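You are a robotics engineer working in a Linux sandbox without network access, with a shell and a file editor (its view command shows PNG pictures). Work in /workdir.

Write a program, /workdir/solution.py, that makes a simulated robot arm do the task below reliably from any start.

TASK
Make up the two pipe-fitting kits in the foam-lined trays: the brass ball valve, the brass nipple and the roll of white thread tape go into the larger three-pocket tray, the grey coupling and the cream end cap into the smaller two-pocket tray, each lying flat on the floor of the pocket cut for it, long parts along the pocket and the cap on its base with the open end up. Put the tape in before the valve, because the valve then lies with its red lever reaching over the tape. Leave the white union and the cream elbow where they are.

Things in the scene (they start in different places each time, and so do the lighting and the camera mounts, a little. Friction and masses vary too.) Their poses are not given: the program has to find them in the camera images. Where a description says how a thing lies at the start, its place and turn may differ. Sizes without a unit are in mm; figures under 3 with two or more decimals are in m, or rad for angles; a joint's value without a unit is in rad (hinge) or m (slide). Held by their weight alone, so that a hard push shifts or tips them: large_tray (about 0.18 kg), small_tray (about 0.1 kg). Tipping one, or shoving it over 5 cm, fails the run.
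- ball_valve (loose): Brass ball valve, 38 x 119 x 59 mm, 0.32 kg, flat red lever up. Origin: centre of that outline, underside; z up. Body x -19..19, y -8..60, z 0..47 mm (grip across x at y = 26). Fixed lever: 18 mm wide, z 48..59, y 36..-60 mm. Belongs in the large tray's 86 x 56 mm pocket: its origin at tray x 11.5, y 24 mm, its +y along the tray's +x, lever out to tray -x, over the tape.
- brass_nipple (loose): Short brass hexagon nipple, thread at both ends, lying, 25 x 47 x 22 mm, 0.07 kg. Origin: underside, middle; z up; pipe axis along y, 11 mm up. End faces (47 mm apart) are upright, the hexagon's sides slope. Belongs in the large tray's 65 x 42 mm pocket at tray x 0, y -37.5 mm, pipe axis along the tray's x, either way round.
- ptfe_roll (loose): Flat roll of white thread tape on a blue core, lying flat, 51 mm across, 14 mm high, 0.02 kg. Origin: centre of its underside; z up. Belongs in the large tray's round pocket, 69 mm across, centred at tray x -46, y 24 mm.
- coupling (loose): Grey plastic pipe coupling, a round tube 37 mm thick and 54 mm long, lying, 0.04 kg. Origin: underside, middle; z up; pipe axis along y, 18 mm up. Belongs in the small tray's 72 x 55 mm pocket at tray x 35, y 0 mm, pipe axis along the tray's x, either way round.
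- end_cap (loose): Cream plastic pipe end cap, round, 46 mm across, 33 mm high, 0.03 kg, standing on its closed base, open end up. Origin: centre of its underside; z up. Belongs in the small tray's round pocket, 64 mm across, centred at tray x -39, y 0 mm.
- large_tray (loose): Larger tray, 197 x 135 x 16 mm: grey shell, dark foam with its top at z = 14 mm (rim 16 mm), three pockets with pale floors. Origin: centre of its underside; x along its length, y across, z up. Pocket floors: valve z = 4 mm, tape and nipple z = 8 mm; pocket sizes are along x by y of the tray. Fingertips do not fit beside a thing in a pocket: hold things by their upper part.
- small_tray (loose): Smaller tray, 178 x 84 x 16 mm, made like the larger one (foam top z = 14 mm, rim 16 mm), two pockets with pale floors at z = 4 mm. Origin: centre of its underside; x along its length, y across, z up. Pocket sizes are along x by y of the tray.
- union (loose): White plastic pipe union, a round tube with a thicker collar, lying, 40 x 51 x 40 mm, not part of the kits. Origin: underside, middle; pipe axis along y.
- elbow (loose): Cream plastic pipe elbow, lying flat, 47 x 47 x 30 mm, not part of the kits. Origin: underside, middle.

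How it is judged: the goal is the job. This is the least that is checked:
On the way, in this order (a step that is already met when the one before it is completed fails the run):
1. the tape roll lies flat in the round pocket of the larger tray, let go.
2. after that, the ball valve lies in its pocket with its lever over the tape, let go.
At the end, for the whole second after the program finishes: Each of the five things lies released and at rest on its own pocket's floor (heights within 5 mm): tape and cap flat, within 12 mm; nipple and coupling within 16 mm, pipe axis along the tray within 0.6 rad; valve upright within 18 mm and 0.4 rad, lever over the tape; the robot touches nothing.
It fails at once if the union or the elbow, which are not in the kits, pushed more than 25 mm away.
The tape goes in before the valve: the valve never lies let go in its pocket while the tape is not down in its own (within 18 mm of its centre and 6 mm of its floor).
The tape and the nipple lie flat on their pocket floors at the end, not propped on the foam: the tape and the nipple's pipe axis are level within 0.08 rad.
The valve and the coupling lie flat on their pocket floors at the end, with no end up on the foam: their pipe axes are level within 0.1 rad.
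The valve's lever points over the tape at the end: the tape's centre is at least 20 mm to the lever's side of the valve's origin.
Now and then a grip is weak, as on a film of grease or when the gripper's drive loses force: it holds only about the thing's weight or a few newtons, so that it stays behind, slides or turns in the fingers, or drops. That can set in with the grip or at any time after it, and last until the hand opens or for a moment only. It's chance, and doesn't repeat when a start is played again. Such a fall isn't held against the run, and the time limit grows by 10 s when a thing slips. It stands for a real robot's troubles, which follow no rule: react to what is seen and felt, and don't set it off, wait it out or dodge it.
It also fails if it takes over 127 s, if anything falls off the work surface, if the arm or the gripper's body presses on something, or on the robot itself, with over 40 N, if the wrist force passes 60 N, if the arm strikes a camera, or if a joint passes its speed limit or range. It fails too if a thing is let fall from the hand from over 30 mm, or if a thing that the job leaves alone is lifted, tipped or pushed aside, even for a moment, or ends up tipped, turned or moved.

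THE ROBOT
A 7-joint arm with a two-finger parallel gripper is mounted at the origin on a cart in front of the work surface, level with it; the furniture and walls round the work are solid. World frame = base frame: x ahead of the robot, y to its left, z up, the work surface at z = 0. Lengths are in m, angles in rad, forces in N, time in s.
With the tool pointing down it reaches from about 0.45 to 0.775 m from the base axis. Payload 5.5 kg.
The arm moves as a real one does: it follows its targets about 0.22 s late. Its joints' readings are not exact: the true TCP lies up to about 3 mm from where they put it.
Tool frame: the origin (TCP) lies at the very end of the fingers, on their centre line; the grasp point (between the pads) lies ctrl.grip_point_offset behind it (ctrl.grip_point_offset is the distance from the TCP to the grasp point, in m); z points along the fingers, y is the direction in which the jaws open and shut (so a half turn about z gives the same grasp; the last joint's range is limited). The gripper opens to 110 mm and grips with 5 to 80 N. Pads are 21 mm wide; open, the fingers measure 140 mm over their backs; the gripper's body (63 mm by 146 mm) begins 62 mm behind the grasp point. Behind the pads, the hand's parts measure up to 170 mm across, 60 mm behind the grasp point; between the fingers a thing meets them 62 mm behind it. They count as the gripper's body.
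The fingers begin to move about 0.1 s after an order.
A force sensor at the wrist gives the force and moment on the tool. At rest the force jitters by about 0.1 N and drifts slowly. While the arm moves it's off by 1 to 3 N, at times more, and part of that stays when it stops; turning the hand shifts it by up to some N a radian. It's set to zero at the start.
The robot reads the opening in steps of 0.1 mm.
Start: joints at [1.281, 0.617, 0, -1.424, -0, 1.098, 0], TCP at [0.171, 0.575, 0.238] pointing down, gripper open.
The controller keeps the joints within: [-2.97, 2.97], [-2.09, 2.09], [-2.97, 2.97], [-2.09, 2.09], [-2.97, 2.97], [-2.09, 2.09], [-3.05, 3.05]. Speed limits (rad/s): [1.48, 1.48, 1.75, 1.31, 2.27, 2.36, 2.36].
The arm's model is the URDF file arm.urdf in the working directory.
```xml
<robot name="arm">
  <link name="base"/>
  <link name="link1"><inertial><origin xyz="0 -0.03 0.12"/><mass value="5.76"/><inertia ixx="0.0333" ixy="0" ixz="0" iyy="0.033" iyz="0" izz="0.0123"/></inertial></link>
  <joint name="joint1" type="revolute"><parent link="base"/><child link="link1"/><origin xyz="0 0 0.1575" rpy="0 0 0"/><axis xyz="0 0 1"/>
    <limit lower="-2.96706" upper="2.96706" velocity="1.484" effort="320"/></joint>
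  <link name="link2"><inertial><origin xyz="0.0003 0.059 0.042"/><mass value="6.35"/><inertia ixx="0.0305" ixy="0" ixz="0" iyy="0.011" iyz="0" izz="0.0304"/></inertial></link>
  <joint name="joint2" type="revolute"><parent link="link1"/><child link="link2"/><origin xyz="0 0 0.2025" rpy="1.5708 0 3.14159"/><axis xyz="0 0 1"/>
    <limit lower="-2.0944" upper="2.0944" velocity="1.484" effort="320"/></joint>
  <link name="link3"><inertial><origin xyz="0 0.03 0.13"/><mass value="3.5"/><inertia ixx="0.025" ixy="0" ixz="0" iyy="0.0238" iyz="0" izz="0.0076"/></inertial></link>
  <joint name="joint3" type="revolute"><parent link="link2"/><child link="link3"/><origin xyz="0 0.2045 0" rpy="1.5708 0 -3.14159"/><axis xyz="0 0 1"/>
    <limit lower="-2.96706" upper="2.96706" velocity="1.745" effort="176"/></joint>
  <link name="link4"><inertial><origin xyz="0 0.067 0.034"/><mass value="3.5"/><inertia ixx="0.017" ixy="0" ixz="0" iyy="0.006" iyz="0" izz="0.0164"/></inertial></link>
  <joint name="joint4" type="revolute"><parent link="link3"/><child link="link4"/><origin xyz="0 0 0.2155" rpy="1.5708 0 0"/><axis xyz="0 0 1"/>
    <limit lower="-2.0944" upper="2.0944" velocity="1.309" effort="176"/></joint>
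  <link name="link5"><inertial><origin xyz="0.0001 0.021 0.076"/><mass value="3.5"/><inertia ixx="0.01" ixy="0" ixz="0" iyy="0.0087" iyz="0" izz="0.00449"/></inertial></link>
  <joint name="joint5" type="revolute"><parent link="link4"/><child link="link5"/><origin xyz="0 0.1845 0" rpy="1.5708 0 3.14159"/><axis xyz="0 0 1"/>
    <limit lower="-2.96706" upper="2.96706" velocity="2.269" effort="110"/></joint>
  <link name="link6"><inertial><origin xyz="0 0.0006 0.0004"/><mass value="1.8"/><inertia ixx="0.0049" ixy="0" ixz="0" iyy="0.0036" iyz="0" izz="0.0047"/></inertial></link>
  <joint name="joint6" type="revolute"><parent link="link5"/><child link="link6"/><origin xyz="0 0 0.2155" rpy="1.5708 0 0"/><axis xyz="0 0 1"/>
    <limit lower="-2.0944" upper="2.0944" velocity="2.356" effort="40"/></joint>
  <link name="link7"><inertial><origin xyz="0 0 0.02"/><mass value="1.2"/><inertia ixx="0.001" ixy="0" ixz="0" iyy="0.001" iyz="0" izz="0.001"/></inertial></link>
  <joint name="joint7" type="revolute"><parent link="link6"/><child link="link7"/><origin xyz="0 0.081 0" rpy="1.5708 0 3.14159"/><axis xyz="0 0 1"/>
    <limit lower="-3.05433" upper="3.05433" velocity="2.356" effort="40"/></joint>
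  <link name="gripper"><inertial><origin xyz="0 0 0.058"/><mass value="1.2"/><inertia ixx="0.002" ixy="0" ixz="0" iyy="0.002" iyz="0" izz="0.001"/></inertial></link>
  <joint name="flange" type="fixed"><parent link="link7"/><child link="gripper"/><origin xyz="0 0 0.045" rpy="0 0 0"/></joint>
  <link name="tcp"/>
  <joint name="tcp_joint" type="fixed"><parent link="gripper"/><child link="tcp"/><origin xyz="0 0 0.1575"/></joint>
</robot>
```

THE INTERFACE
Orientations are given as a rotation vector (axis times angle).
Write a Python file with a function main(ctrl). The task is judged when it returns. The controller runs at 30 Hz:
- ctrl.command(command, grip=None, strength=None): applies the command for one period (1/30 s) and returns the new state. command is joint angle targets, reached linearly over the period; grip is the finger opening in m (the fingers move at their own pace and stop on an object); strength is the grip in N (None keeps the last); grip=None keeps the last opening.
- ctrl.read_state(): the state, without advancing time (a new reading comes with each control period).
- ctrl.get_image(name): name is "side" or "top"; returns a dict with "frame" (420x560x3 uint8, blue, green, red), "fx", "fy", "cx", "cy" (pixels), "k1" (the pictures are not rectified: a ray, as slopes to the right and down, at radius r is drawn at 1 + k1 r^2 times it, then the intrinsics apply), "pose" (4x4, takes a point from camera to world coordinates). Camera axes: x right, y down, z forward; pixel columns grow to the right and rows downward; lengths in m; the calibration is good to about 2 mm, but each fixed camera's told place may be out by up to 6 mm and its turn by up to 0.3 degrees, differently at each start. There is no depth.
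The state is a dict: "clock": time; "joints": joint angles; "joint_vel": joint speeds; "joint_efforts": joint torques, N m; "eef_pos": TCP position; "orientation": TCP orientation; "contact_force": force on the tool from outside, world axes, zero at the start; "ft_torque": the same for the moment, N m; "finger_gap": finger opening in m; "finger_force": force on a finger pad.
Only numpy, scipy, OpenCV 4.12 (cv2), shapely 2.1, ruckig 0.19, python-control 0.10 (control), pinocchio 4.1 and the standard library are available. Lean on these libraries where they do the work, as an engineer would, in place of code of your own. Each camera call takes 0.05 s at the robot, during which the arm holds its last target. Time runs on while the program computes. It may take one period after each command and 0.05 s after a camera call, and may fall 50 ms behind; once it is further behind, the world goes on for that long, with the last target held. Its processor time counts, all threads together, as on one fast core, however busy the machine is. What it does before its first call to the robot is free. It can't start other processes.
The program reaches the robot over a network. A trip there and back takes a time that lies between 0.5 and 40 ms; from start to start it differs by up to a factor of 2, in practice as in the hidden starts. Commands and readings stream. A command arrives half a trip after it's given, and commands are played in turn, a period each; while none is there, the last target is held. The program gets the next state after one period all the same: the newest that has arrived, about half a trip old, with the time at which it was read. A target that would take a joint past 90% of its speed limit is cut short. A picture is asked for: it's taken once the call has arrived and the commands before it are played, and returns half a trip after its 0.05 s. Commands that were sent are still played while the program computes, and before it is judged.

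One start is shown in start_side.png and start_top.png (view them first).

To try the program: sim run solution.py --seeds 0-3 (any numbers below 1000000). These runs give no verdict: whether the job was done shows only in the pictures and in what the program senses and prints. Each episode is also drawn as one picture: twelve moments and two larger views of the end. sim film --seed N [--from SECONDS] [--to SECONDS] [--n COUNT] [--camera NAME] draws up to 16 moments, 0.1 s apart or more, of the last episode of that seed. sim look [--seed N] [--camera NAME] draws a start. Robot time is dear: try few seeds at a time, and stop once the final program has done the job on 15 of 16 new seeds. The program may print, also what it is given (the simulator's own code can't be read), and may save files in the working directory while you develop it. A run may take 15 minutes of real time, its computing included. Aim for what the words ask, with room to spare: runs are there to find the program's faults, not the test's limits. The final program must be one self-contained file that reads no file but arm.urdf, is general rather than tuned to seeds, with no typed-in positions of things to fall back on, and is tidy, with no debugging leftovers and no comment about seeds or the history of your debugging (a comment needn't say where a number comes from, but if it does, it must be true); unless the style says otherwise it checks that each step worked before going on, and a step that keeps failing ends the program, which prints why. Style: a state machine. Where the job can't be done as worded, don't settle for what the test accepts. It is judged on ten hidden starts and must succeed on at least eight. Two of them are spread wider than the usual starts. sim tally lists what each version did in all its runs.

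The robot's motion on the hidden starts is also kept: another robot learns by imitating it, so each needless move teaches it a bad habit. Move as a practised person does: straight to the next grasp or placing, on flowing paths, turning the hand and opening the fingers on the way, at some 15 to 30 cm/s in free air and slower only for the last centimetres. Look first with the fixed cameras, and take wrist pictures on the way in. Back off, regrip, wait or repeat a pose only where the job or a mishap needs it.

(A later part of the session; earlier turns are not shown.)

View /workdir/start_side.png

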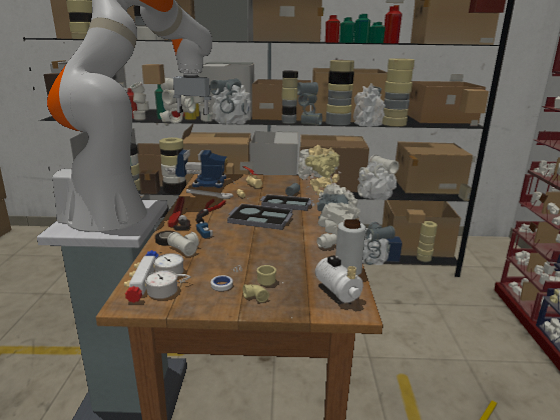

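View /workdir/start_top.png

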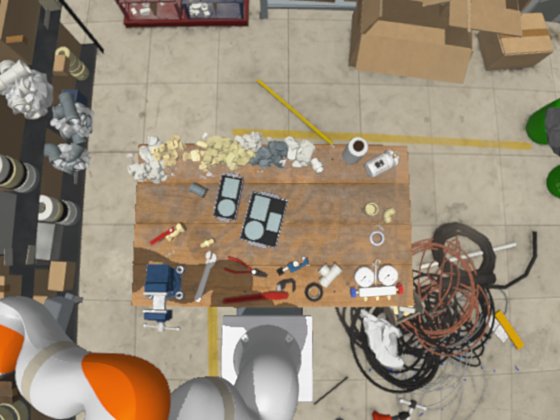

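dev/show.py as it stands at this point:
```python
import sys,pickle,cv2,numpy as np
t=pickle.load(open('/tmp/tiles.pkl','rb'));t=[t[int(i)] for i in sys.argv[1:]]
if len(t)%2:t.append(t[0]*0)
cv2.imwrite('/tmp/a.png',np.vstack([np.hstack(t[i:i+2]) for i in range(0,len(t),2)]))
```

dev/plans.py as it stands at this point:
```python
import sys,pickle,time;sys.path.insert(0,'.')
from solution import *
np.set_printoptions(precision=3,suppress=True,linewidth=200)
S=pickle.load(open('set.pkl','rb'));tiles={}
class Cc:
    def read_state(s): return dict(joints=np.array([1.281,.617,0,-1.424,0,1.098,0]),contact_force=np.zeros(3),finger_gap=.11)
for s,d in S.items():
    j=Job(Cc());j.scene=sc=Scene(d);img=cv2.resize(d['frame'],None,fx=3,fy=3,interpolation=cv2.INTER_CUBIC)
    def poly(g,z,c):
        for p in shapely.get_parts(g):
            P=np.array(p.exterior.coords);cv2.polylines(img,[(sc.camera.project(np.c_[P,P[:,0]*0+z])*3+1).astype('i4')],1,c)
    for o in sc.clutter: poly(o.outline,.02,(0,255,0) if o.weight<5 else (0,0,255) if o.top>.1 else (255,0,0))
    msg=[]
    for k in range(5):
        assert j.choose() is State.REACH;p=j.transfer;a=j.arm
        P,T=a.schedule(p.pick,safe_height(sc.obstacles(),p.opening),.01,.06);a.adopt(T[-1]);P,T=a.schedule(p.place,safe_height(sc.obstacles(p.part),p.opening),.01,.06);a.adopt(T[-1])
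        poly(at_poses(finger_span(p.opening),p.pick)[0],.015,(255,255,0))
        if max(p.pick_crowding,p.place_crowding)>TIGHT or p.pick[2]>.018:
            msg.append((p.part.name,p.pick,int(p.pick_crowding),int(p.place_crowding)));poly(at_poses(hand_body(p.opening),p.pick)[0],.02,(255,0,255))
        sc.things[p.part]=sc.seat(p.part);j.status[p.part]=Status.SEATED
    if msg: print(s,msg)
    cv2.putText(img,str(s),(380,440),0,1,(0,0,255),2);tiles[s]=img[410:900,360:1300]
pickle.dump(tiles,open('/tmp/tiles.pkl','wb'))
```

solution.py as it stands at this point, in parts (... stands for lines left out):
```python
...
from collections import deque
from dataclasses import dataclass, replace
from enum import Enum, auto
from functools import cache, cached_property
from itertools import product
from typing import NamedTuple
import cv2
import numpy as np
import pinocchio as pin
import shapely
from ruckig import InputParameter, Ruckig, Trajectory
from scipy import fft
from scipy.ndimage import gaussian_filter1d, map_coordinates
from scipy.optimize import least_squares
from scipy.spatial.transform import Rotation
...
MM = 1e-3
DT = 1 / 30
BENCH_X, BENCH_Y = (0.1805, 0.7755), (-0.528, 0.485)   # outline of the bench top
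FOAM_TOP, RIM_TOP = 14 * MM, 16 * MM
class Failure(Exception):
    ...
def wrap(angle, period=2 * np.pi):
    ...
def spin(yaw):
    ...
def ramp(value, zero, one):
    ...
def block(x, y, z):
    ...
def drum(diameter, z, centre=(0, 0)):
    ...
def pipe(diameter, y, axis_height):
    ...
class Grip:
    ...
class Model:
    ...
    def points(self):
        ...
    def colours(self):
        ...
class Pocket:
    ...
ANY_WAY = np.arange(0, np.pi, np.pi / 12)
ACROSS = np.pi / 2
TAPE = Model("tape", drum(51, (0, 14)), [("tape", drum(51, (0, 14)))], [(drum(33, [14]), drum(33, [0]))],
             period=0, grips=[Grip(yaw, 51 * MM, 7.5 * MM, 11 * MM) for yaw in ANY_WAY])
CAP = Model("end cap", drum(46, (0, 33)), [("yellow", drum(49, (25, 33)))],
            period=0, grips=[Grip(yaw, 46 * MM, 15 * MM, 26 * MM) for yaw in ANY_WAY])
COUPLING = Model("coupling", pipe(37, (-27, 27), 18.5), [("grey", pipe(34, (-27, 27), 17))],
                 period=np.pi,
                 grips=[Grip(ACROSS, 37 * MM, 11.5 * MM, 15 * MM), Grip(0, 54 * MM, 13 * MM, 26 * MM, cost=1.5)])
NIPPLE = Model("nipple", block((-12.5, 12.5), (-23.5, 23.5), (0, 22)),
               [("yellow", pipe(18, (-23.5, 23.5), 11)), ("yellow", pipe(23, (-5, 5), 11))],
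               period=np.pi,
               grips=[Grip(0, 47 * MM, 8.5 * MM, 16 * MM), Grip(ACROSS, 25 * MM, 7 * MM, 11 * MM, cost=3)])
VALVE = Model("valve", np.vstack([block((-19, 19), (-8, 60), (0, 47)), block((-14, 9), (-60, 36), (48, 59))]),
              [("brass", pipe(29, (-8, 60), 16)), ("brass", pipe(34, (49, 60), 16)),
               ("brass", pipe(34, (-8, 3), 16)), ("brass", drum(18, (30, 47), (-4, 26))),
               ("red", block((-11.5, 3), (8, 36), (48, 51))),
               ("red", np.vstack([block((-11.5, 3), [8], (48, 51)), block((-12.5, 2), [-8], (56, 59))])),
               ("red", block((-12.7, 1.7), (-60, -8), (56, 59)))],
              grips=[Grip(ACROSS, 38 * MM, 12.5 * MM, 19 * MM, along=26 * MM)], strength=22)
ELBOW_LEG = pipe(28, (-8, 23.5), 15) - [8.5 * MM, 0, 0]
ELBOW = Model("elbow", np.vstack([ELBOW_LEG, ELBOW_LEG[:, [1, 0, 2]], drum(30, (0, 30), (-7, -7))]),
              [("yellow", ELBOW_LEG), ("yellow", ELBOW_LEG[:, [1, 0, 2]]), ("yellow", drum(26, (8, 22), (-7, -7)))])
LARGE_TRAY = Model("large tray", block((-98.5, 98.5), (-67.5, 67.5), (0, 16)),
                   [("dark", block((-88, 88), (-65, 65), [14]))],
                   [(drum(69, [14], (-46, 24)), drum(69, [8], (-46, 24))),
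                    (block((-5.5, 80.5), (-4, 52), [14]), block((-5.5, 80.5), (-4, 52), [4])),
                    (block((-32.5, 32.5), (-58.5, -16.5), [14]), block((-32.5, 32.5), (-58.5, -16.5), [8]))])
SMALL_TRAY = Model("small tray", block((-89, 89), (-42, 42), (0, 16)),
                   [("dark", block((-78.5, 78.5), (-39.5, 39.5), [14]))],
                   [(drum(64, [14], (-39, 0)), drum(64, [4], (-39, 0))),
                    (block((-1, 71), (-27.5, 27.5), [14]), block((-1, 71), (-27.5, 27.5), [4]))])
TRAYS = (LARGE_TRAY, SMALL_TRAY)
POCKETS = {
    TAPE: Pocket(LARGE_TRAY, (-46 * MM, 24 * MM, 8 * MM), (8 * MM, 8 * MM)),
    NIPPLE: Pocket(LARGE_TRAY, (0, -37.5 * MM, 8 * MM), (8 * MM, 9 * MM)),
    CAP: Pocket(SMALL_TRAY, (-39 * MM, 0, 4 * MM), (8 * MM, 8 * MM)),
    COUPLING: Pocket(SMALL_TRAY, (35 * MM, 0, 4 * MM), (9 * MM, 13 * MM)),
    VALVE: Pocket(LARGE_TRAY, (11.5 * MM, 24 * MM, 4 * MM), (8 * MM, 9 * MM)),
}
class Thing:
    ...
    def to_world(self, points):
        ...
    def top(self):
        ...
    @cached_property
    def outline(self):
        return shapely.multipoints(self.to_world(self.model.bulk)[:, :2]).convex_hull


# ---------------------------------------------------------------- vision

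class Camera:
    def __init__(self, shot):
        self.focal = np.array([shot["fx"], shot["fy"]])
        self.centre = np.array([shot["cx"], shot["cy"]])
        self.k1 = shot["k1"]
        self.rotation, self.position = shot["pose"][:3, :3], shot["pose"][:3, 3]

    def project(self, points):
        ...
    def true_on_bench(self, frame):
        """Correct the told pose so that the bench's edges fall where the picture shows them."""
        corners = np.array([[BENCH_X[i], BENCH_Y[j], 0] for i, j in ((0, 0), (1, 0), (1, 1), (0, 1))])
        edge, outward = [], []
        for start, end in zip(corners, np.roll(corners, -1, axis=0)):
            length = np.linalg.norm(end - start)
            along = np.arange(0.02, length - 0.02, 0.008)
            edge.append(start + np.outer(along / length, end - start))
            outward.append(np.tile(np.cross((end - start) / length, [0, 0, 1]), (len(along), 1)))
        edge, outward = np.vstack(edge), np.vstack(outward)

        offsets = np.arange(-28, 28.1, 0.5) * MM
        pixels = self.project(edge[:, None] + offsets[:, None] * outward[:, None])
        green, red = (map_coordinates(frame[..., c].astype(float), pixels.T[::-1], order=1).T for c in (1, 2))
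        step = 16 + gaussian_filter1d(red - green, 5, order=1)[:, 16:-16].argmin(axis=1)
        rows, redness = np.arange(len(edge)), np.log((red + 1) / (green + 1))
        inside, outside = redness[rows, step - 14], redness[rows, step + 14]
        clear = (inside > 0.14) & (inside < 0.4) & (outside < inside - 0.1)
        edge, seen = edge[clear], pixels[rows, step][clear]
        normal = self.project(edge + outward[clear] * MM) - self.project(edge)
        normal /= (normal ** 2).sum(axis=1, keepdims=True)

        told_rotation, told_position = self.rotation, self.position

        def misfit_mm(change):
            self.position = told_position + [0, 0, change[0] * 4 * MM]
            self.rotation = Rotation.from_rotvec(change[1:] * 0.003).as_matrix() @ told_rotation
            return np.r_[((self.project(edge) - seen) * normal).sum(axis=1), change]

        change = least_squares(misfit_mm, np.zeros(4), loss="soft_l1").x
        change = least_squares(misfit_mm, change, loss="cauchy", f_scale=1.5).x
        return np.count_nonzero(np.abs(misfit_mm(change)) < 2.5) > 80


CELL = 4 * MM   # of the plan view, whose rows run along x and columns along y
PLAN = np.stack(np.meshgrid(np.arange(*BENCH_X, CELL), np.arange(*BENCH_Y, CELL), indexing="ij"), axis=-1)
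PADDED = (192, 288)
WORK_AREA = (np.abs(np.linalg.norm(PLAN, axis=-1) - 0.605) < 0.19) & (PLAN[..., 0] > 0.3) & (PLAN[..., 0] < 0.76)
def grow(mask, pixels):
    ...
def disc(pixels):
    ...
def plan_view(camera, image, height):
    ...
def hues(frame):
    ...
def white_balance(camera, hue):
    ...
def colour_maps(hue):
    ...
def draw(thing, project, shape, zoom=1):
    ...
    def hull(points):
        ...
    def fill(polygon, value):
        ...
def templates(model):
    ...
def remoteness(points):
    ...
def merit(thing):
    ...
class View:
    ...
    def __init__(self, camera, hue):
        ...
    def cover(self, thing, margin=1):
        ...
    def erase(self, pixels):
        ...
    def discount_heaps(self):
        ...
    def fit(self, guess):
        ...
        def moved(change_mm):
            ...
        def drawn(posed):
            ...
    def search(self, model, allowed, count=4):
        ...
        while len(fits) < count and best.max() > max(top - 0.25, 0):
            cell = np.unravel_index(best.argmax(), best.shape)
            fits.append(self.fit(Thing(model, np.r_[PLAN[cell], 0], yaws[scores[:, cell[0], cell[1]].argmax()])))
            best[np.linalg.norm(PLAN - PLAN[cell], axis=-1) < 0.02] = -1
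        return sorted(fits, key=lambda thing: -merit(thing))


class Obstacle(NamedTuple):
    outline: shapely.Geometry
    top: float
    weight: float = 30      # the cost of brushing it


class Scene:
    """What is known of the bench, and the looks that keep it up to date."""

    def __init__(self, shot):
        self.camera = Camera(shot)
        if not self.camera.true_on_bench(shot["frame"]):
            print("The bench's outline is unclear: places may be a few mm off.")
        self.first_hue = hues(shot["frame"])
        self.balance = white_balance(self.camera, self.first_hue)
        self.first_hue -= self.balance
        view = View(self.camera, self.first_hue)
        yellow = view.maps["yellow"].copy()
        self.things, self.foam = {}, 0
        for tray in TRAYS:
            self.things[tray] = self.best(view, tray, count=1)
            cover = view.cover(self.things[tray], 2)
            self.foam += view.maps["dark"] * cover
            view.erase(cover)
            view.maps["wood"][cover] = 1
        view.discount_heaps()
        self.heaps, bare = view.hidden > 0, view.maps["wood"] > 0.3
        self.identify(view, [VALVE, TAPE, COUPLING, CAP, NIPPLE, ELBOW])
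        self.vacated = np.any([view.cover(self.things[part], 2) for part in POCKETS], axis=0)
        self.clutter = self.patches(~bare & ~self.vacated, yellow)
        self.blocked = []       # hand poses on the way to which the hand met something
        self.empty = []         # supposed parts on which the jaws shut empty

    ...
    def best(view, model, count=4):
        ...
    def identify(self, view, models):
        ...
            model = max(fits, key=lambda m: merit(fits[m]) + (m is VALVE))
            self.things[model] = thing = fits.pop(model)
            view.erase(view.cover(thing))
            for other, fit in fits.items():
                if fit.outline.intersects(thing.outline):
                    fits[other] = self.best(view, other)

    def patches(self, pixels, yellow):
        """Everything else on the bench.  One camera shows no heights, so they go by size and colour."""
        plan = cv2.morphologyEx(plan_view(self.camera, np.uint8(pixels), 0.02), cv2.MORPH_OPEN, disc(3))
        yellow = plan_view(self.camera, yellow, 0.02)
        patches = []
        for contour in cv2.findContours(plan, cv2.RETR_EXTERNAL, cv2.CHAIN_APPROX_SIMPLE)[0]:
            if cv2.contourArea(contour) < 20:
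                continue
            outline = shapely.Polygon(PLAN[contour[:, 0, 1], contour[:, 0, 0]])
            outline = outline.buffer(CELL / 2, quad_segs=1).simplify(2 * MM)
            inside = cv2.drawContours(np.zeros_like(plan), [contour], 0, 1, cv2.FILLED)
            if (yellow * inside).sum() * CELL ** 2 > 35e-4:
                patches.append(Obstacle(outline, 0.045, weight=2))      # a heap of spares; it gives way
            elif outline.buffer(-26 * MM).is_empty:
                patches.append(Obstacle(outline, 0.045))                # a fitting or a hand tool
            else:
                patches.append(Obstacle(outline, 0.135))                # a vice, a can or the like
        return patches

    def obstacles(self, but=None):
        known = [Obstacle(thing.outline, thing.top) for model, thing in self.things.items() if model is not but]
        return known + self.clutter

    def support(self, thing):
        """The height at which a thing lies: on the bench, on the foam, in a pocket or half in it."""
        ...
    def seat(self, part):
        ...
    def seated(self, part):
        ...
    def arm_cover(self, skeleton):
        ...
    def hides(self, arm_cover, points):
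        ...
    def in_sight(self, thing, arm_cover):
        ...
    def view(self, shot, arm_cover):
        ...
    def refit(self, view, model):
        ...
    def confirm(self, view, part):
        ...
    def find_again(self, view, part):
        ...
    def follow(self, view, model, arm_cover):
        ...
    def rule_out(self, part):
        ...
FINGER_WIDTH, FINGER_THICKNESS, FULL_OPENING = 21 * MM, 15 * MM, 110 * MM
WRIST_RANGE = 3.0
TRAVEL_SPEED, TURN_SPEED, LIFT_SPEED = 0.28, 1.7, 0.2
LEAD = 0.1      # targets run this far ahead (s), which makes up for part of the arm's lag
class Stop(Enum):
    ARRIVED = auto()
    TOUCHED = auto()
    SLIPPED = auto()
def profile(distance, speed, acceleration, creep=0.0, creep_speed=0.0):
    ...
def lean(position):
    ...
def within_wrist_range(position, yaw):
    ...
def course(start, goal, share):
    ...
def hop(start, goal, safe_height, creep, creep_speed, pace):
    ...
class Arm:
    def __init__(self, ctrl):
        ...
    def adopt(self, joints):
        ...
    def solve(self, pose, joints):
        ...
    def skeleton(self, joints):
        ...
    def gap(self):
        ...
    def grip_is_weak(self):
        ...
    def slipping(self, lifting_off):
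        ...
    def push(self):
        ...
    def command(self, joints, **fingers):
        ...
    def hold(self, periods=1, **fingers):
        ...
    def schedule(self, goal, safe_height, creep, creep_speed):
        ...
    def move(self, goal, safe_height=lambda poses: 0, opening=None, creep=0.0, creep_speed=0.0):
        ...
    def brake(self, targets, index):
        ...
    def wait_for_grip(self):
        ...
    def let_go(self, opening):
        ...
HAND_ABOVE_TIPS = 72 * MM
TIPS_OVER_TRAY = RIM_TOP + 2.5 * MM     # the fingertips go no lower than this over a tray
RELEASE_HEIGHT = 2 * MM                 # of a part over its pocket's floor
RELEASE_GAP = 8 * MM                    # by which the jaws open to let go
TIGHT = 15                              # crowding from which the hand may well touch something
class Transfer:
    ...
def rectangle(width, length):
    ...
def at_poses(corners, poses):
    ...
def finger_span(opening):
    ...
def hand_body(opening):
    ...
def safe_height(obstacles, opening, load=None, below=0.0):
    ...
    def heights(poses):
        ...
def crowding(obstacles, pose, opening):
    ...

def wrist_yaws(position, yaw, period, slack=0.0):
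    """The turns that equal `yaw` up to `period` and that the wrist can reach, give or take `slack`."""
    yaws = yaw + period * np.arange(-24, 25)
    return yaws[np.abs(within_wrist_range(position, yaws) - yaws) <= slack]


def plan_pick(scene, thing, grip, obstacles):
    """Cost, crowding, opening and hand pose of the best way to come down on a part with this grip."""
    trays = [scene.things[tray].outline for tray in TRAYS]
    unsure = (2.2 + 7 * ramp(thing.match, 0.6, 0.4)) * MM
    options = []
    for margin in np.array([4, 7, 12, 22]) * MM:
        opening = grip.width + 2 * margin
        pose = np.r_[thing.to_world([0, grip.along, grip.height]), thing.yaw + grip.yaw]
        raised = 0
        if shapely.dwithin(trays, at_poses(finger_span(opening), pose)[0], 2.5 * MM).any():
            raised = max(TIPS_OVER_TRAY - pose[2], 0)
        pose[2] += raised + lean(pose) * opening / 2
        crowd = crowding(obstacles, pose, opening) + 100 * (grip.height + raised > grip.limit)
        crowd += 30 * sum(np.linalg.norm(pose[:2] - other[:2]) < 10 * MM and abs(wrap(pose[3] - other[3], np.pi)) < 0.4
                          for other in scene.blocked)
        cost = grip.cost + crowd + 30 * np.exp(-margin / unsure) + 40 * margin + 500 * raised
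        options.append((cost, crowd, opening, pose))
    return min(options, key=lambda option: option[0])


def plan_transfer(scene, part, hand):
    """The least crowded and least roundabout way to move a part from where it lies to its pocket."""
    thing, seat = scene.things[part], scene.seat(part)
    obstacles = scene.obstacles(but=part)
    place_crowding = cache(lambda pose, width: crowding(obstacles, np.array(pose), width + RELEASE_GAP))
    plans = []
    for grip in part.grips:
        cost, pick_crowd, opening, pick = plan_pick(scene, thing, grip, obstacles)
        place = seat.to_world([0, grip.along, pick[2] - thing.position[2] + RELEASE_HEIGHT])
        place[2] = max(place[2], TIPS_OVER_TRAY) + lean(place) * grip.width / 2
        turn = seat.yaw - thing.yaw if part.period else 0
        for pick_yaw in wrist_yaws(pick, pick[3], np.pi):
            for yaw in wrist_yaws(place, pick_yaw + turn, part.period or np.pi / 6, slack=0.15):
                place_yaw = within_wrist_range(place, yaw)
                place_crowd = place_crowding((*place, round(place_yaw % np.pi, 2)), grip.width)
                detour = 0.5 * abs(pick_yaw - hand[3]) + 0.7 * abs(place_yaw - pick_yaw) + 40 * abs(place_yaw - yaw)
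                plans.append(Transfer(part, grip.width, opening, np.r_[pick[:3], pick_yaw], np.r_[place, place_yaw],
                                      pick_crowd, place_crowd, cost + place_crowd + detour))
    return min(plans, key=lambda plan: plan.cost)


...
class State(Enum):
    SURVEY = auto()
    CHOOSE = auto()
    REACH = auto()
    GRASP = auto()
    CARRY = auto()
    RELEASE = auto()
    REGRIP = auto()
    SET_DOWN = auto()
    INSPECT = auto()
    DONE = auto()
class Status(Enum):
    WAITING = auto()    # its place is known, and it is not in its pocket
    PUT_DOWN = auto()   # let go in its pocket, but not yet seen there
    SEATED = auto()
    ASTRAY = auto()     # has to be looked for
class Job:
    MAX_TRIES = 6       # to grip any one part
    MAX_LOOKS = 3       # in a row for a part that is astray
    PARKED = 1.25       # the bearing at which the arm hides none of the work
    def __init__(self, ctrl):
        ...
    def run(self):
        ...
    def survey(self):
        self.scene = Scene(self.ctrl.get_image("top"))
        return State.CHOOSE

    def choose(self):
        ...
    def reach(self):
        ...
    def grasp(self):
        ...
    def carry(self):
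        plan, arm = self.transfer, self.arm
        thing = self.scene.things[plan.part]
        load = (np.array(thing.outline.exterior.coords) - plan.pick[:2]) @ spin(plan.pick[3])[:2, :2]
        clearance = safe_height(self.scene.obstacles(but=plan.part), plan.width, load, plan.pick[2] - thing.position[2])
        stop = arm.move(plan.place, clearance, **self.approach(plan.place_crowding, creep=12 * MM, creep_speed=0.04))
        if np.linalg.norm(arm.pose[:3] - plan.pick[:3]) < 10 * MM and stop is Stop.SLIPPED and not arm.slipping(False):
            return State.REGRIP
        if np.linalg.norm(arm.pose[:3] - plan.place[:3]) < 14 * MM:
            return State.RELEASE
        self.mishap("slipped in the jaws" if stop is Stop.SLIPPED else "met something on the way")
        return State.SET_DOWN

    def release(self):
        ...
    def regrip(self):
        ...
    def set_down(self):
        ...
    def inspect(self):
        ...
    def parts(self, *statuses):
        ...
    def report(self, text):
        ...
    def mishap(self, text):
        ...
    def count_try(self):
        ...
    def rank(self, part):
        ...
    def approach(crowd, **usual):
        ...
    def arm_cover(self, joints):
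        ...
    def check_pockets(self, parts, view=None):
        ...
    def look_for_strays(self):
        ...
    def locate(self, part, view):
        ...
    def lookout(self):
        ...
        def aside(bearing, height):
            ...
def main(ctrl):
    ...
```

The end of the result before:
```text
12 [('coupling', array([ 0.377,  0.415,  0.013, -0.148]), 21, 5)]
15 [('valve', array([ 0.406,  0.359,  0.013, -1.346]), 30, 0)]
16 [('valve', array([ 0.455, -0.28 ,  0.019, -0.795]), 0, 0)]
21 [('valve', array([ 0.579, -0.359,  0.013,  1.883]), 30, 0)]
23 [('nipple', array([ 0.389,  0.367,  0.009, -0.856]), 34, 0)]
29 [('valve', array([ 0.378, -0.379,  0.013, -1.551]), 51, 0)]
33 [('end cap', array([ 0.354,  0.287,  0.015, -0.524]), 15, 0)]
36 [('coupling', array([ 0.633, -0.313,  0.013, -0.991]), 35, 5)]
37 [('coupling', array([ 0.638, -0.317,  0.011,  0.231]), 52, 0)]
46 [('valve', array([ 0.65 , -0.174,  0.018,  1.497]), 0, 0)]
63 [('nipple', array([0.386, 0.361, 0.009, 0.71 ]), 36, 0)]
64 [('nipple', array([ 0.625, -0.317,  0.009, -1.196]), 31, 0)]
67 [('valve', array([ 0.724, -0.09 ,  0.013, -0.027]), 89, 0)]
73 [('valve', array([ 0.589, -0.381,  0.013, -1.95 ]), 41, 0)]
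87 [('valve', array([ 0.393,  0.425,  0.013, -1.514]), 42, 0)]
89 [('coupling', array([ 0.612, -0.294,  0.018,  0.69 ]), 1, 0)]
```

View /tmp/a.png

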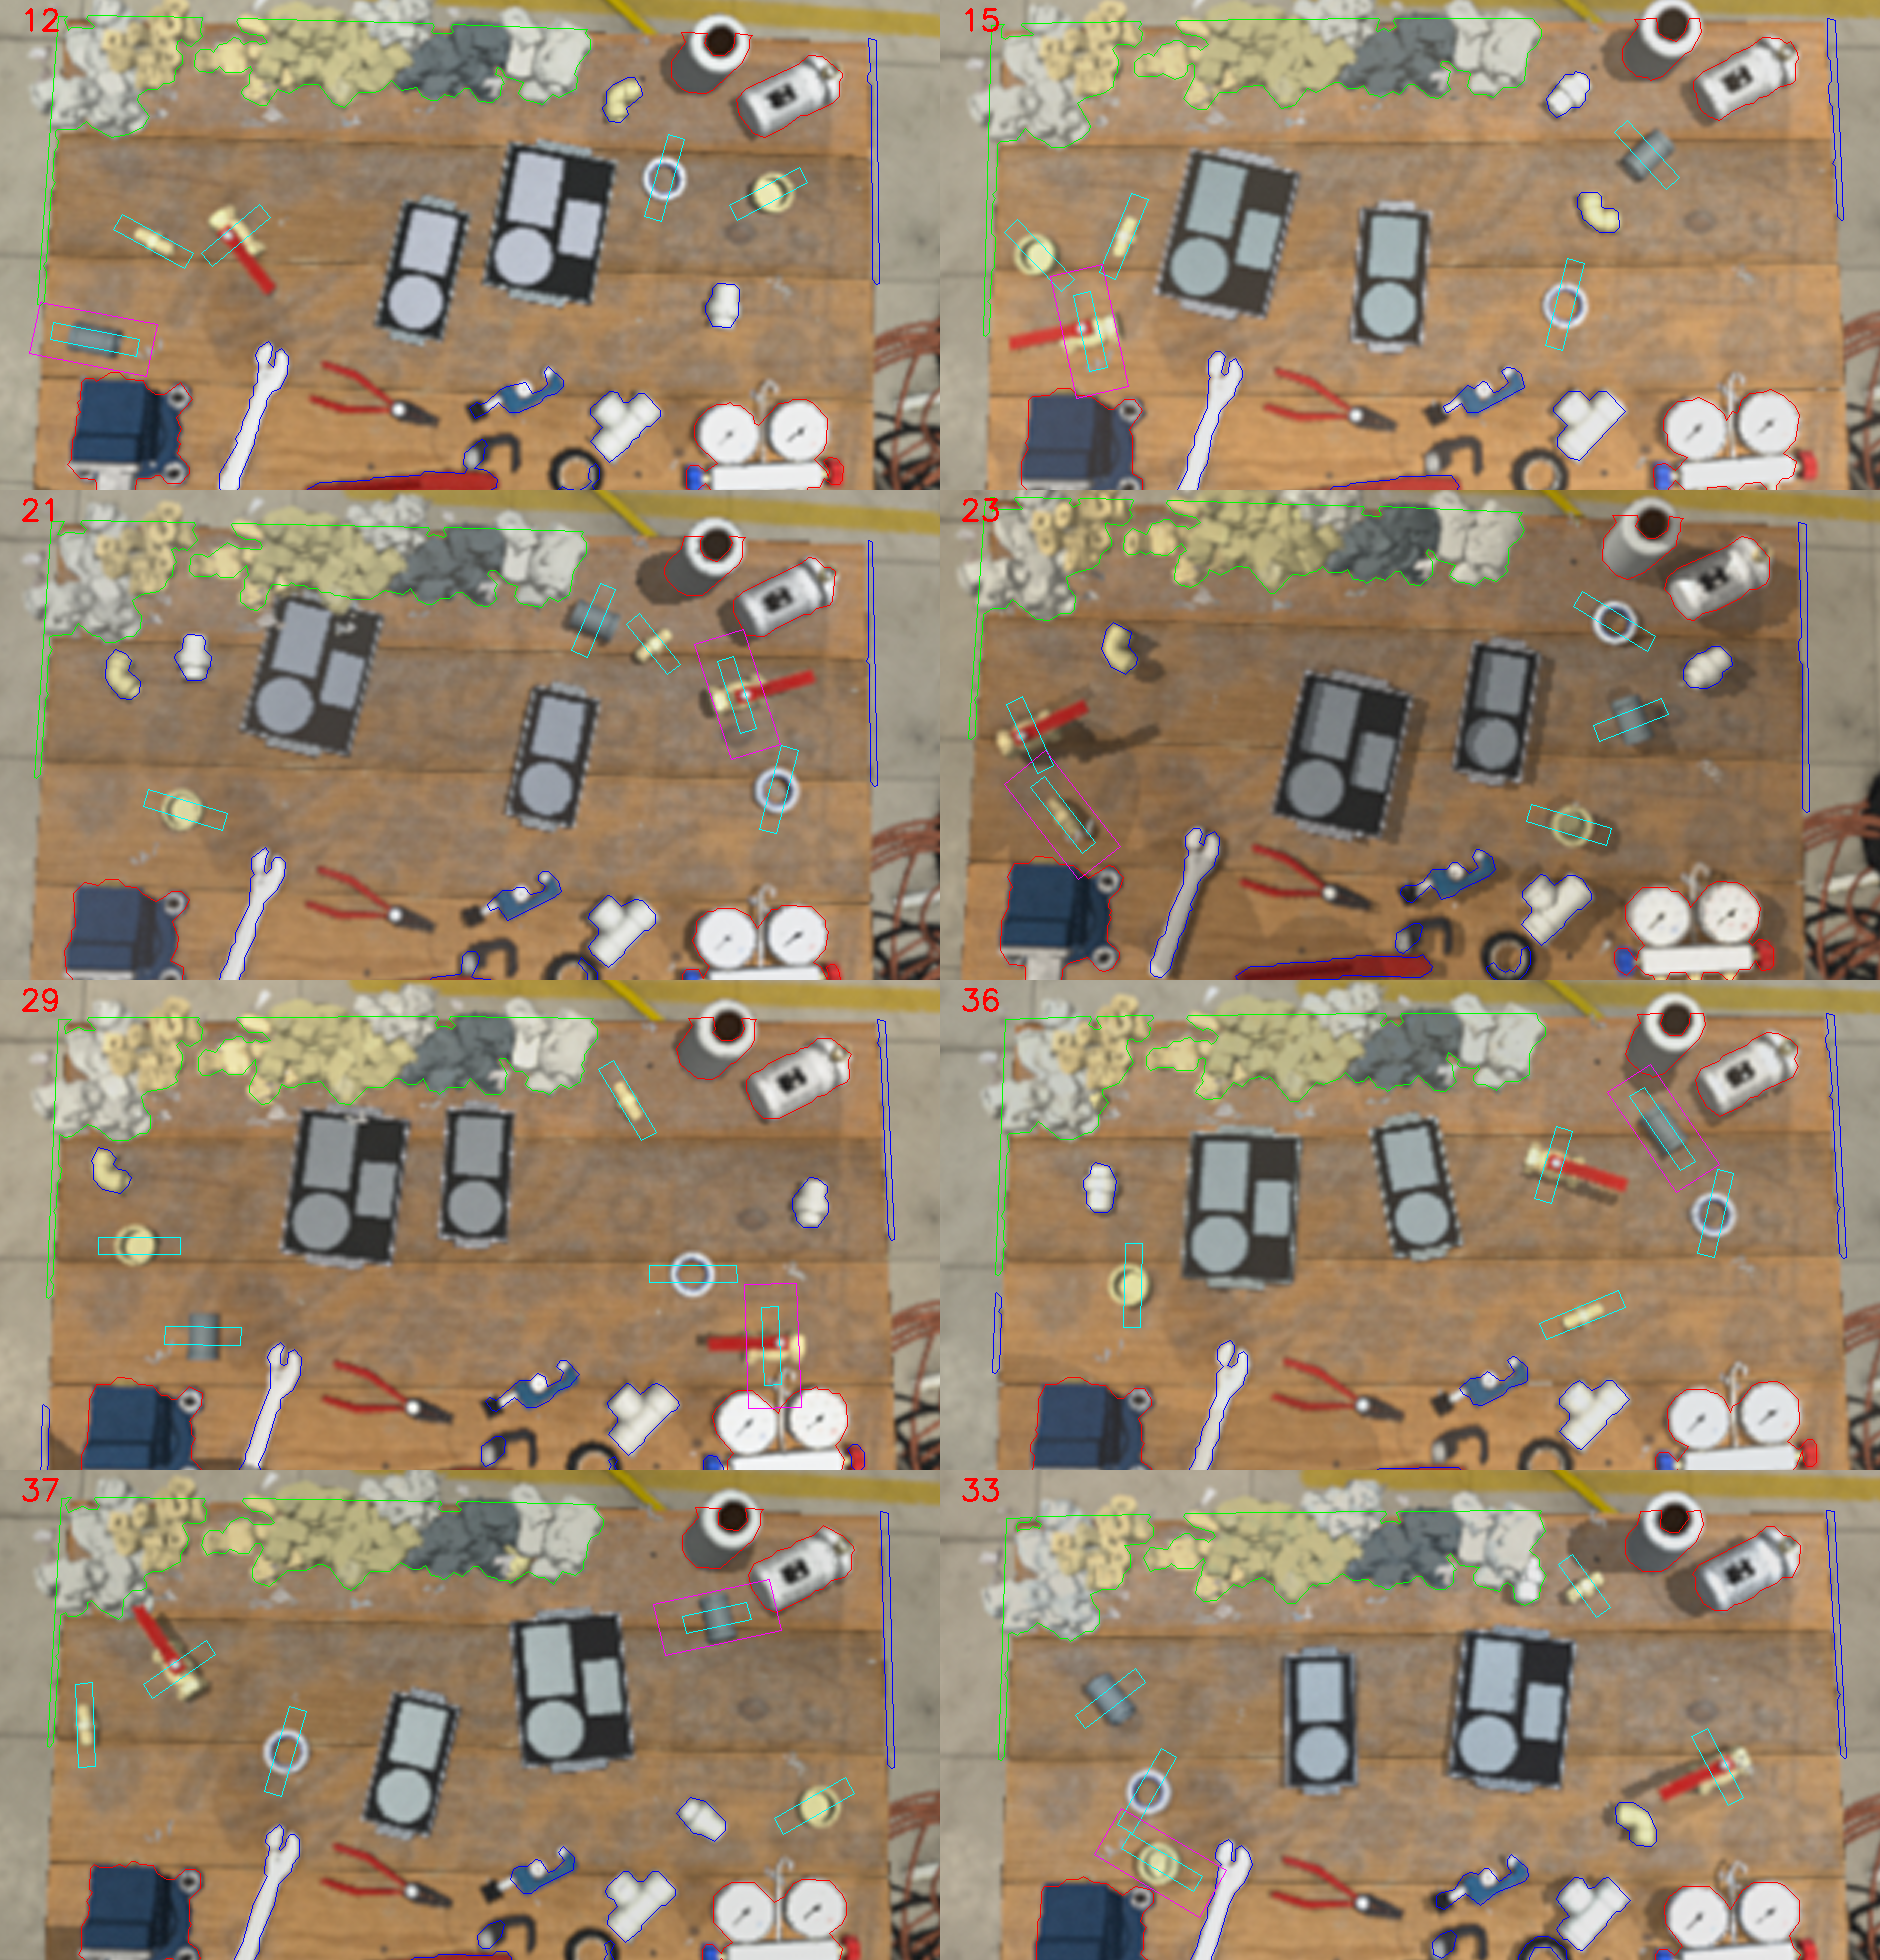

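```bash
cd /workdir; python3 - <<'E'
s=open('solution.py').read()
def rep(a,b):
    global s
    assert s.count(a)==1,a
    s=s.replace(a,b)
def between(a,b,new):
    global s
    i=s.index(a);j=s.index(b,i);s=s[:i]+new+s[j:]
between("    def patches(","    def obstacles(",'''    def map_clutter(self, pixels, yellow, side_shot):
        """Everything else on the bench, with the side camera to tell what stands as high as the hand."""
        bench = np.zeros(pixels.shape, np.uint8)
        cv2.fillConvexPoly(bench, cv2.convexHull(self.camera.project(bench_edges()[0]).astype(np.int32)), 1)
        yellow = plan_view(self.camera, yellow, 0.02)
        clutter, bulky = [], []
        for outline in patches(plan_view(self.camera, pixels * cv2.erode(bench, disc(5)), 0.02)):
            if yellow[shapely.contains_xy(outline, *PLAN.T).T].sum() * CELL ** 2 > 35e-4:
                clutter.append(Obstacle(outline, 0.045, weight=2))      # a heap of spares; it gives way
            elif outline.buffer(-26 * MM).is_empty:
                clutter.append(Obstacle(outline, 0.045))                # a fitting or a hand tool
            else:
                clutter.append(Obstacle(outline, 0.07))
                bulky.append(outline.buffer(15 * MM))
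        side_camera = Camera(side_shot)
        side_pixels = np.uint8(grow(hues(side_shot["frame"])[..., 0] < 0.11, 1))
        high = sum(plan_view(self.camera, np.uint8(pixels), z) * plan_view(side_camera, side_pixels, z)
                   for z in (0.08, 0.095))
        tall = shapely.union_all(patches(high)) & shapely.union_all(bulky)
        return clutter + [Obstacle(outline, 0.135) for outline in shapely.get_parts(tall) if outline.area > 0]

''')
rep('''class Obstacle(''','''def patches(plan):
    """The outlines of the patches in a plan view, specks left out."""
    plan = cv2.morphologyEx(np.uint8(plan > 0), cv2.MORPH_OPEN, disc(3))
    contours, _ = cv2.findContours(plan, cv2.RETR_EXTERNAL, cv2.CHAIN_APPROX_SIMPLE)
    return [shapely.Polygon(PLAN[c[:, 0, 1], c[:, 0, 0]]).buffer(CELL / 2, quad_segs=1).simplify(2 * MM)
            for c in contours if cv2.contourArea(c) > 15]


class Obstacle(''')
rep("self.patches(~bare & ~self.vacated, yellow)","self.map_clutter(~bare & ~self.vacated, yellow, side_shot)")
rep('''    def __init__(self, shot):
        self.camera = Camera(shot)''','''    def __init__(self, shot, side_shot):
        self.camera = Camera(shot)''')
rep('Scene(self.ctrl.get_image("top"))','Scene(self.ctrl.get_image("top"), self.ctrl.get_image("side"))')
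between("        corners = np.array([[BENCH_X","        offsets =","        edge, outward = bench_edges()\n")
rep('''class Camera:''','''def bench_edges():
    """Points along the edges of the bench top, and the outward direction at each."""
    corners = np.array([[BENCH_X[i], BENCH_Y[j], 0] for i, j in ((0, 0), (1, 0), (1, 1), (0, 1))])
    points, outward = [], []
    for start, end in zip(corners, np.roll(corners, -1, axis=0)):
        length = np.linalg.norm(end - start)
        along = np.arange(0.02, length - 0.02, 0.008)
        points.append(start + np.outer(along / length, end - start))
        outward.append(np.tile(np.cross((end - start) / length, [0, 0, 1]), (len(along), 1)))
    return np.vstack(points), np.vstack(outward)


class Camera:''')
between("def plan_pick(","def plan_transfer(",'''def plan_pick(scene, thing, grip, obstacles):
    """Cost, crowding, opening and hand pose of the best way to come down on a part with this grip.

    Where the hand's body has no room, it comes down off centre and the jaws draw the part over.
    """
    trays = [scene.things[tray].outline for tray in TRAYS]
    unsure = (2.2 + 7 * ramp(thing.match, 0.6, 0.4)) * MM
    yaw = thing.yaw + grip.yaw

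    def option(margin, shift):
        opening = grip.width + 2 * (margin + abs(shift))
        pose = np.r_[thing.to_world([0, grip.along, grip.height]) + shift * spin(yaw)[:, 1], yaw]
        over_tray = shapely.dwithin(trays, at_poses(finger_span(opening), pose)[0], 2.5 * MM).any()
        raised = max(TIPS_OVER_TRAY - pose[2], 0) * over_tray
        pose[2] += raised + lean(pose) * opening / 2
        tried = sum(np.linalg.norm(pose[:2] - other[:2]) < 6 * MM and abs(wrap(yaw - other[3], np.pi)) < 0.4
                    for other in scene.blocked)
        crowd = crowding(obstacles, pose, opening) + 30 * tried + 100 * (grip.height + raised > grip.limit)
        cost = grip.cost + crowd + 30 * np.exp(-margin / unsure) + 40 * margin + 500 * (raised + abs(shift))
        return cost, crowd, opening, pose

    def cheapest(options):
        return min(options, key=lambda entry: entry[0])

    best = cheapest(option(margin * MM, 0) for margin in (4, 7, 12, 22))
    if best[1] > TIGHT / 2 and thing.model.period:
        best = cheapest([best] + [option(7 * MM, shift * MM) for shift in (-18, -12, -6, 6, 12, 18)])
    return best


''')
rep("load = (np.array(thing.outline.exterior.coords) - plan.pick[:2]) @ spin(plan.pick[3])[:2, :2]","centre = thing.to_world([0, plan.part.grips[0].along, 0])\n        load = (np.array(thing.outline.exterior.coords) - centre[:2]) @ spin(plan.pick[3])[:2, :2]")
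open('solution.py','w').write(s)
s=open('dev/plans.py').read()
s=s.replace("Scene(d)","Scene(d,SIDE[s%9])").replace("tiles={}","tiles={};import glob;SIDE=[pickle.load(open(f,'rb'))['side'] for f in sorted(glob.glob('data/g*.pkl'))]").replace("poly(o.outline,.02,","poly(o.outline,.09 if o.top>.1 else .02,").replace("p.pick[2]>.018","p.pick[2]>.018 or np.linalg.norm(p.pick[:2]-sc.things[p.part].to_world([0,p.part.grips[0].along,0])[:2])>.002").replace("int(p.place_crowding)","int(p.place_crowding),int(p.opening*1e3),int(1e3*np.linalg.norm(p.pick[:2]-sc.things[p.part].to_world([0,p.part.grips[0].along,0])[:2]))").replace("p.pick)[0],.02,(255,0,255)","p.pick)[0],.09,(255,0,255)")
open('dev/plans.py','w').write(s)
E
python3 dev/plans.py; python3 dev/show.py 12 15 87 23 29 36 37 67
```

View /tmp/a.png

```text
9 [('coupling', array([ 0.598, -0.321,  0.013,  1.962]), 5, 0, 92, 12)]
12 [('coupling', array([ 0.377,  0.415,  0.013, -0.148]), 33, 5, 78, 0)]
15 [('valve', array([0.423, 0.363, 0.013, 1.795]), 15, 0, 88, 17)]
16 [('valve', array([ 0.455, -0.28 ,  0.019, -0.795]), 0, 0, 62, 0)]
21 [('valve', array([ 0.579, -0.359,  0.013,  1.883]), 38, 0, 62, 0)]
23 [('tape', array([ 0.642, -0.29 ,  0.007, -0.524]), 33, 0, 75, 0), ('nipple', array([0.389, 0.367, 0.007, 0.715]), 33, 0, 49, 0)]
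24 [('nipple', array([ 0.359, -0.296,  0.009,  0.01 ]), 21, 0, 71, 0)]
27 [('nipple', array([ 0.642, -0.271,  0.007, -1.085]), 35, 0, 49, 0)]
29 [('valve', array([ 0.396, -0.378,  0.013, -1.551]), 52, 0, 88, 18)]
30 [('nipple', array([ 0.676, -0.246,  0.007, -0.437]), 35, 0, 49, 0)]
32 [('nipple', array([ 0.652, -0.259,  0.009,  0.207]), 37, 0, 84, 12)]
33 [('end cap', array([ 0.354,  0.287,  0.015, -0.524]), 36, 0, 70, 0)]
35 [('coupling', array([ 0.64 , -0.301,  0.013, -0.67 ]), 35, 5, 98, 0)]
36 [('coupling', array([ 0.623, -0.298,  0.011,  0.58 ]), 42, 0, 87, 18)]
37 [('coupling', array([ 0.638, -0.317,  0.011,  0.231]), 81, 0, 45, 0)]
39 [('tape', array([ 0.64 , -0.317,  0.007, -0.524]), 73, 0, 95, 0)]
46 [('valve', array([ 0.65 , -0.174,  0.018,  1.497]), 0, 0, 62, 0)]
50 [('coupling', array([ 0.593, -0.311,  0.011,  1.589]), 5, 0, 75, 12), ('end cap', array([ 0.676, -0.117,  0.015,  0.   ]), 116, 0, 60, 0), ('nipple', array([0.721, 0.072, 0.007, 0.511]), 279, 0, 75, 18)]
57 [('coupling', array([ 0.601, -0.341,  0.013,  2.387]), 3, 0, 80, 6)]
60 [('end cap', array([ 0.348,  0.269,  0.015, -0.785]), 35, 0, 60, 0)]
62 [('coupling', array([ 0.601, -0.32 ,  0.011,  2.283]), 4, 0, 87, 17)]
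63 [('nipple', array([0.386, 0.361, 0.009, 0.71 ]), 34, 0, 71, 0)]
64 [('nipple', array([ 0.614, -0.322,  0.009, -1.196]), 33, 0, 84, 12)]
66 [('coupling', array([ 0.643, -0.255,  0.011,  0.216]), 30, 0, 61, 0)]
67 [('valve', array([ 0.725, -0.072,  0.013, -0.027]), 82, 0, 88, 18)]
73 [('valve', array([ 0.572, -0.375,  0.013, -1.95 ]), 36, 0, 88, 17)]
82 [('valve', array([ 0.631, -0.207,  0.013,  1.052]), 1, 0, 76, 12)]
87 [('valve', array([ 0.411,  0.426,  0.013, -1.514]), 26, 0, 88, 17)]
97 [('valve', array([ 0.71 , -0.044,  0.013,  0.754]), 284, 0, 88, 18)]
```

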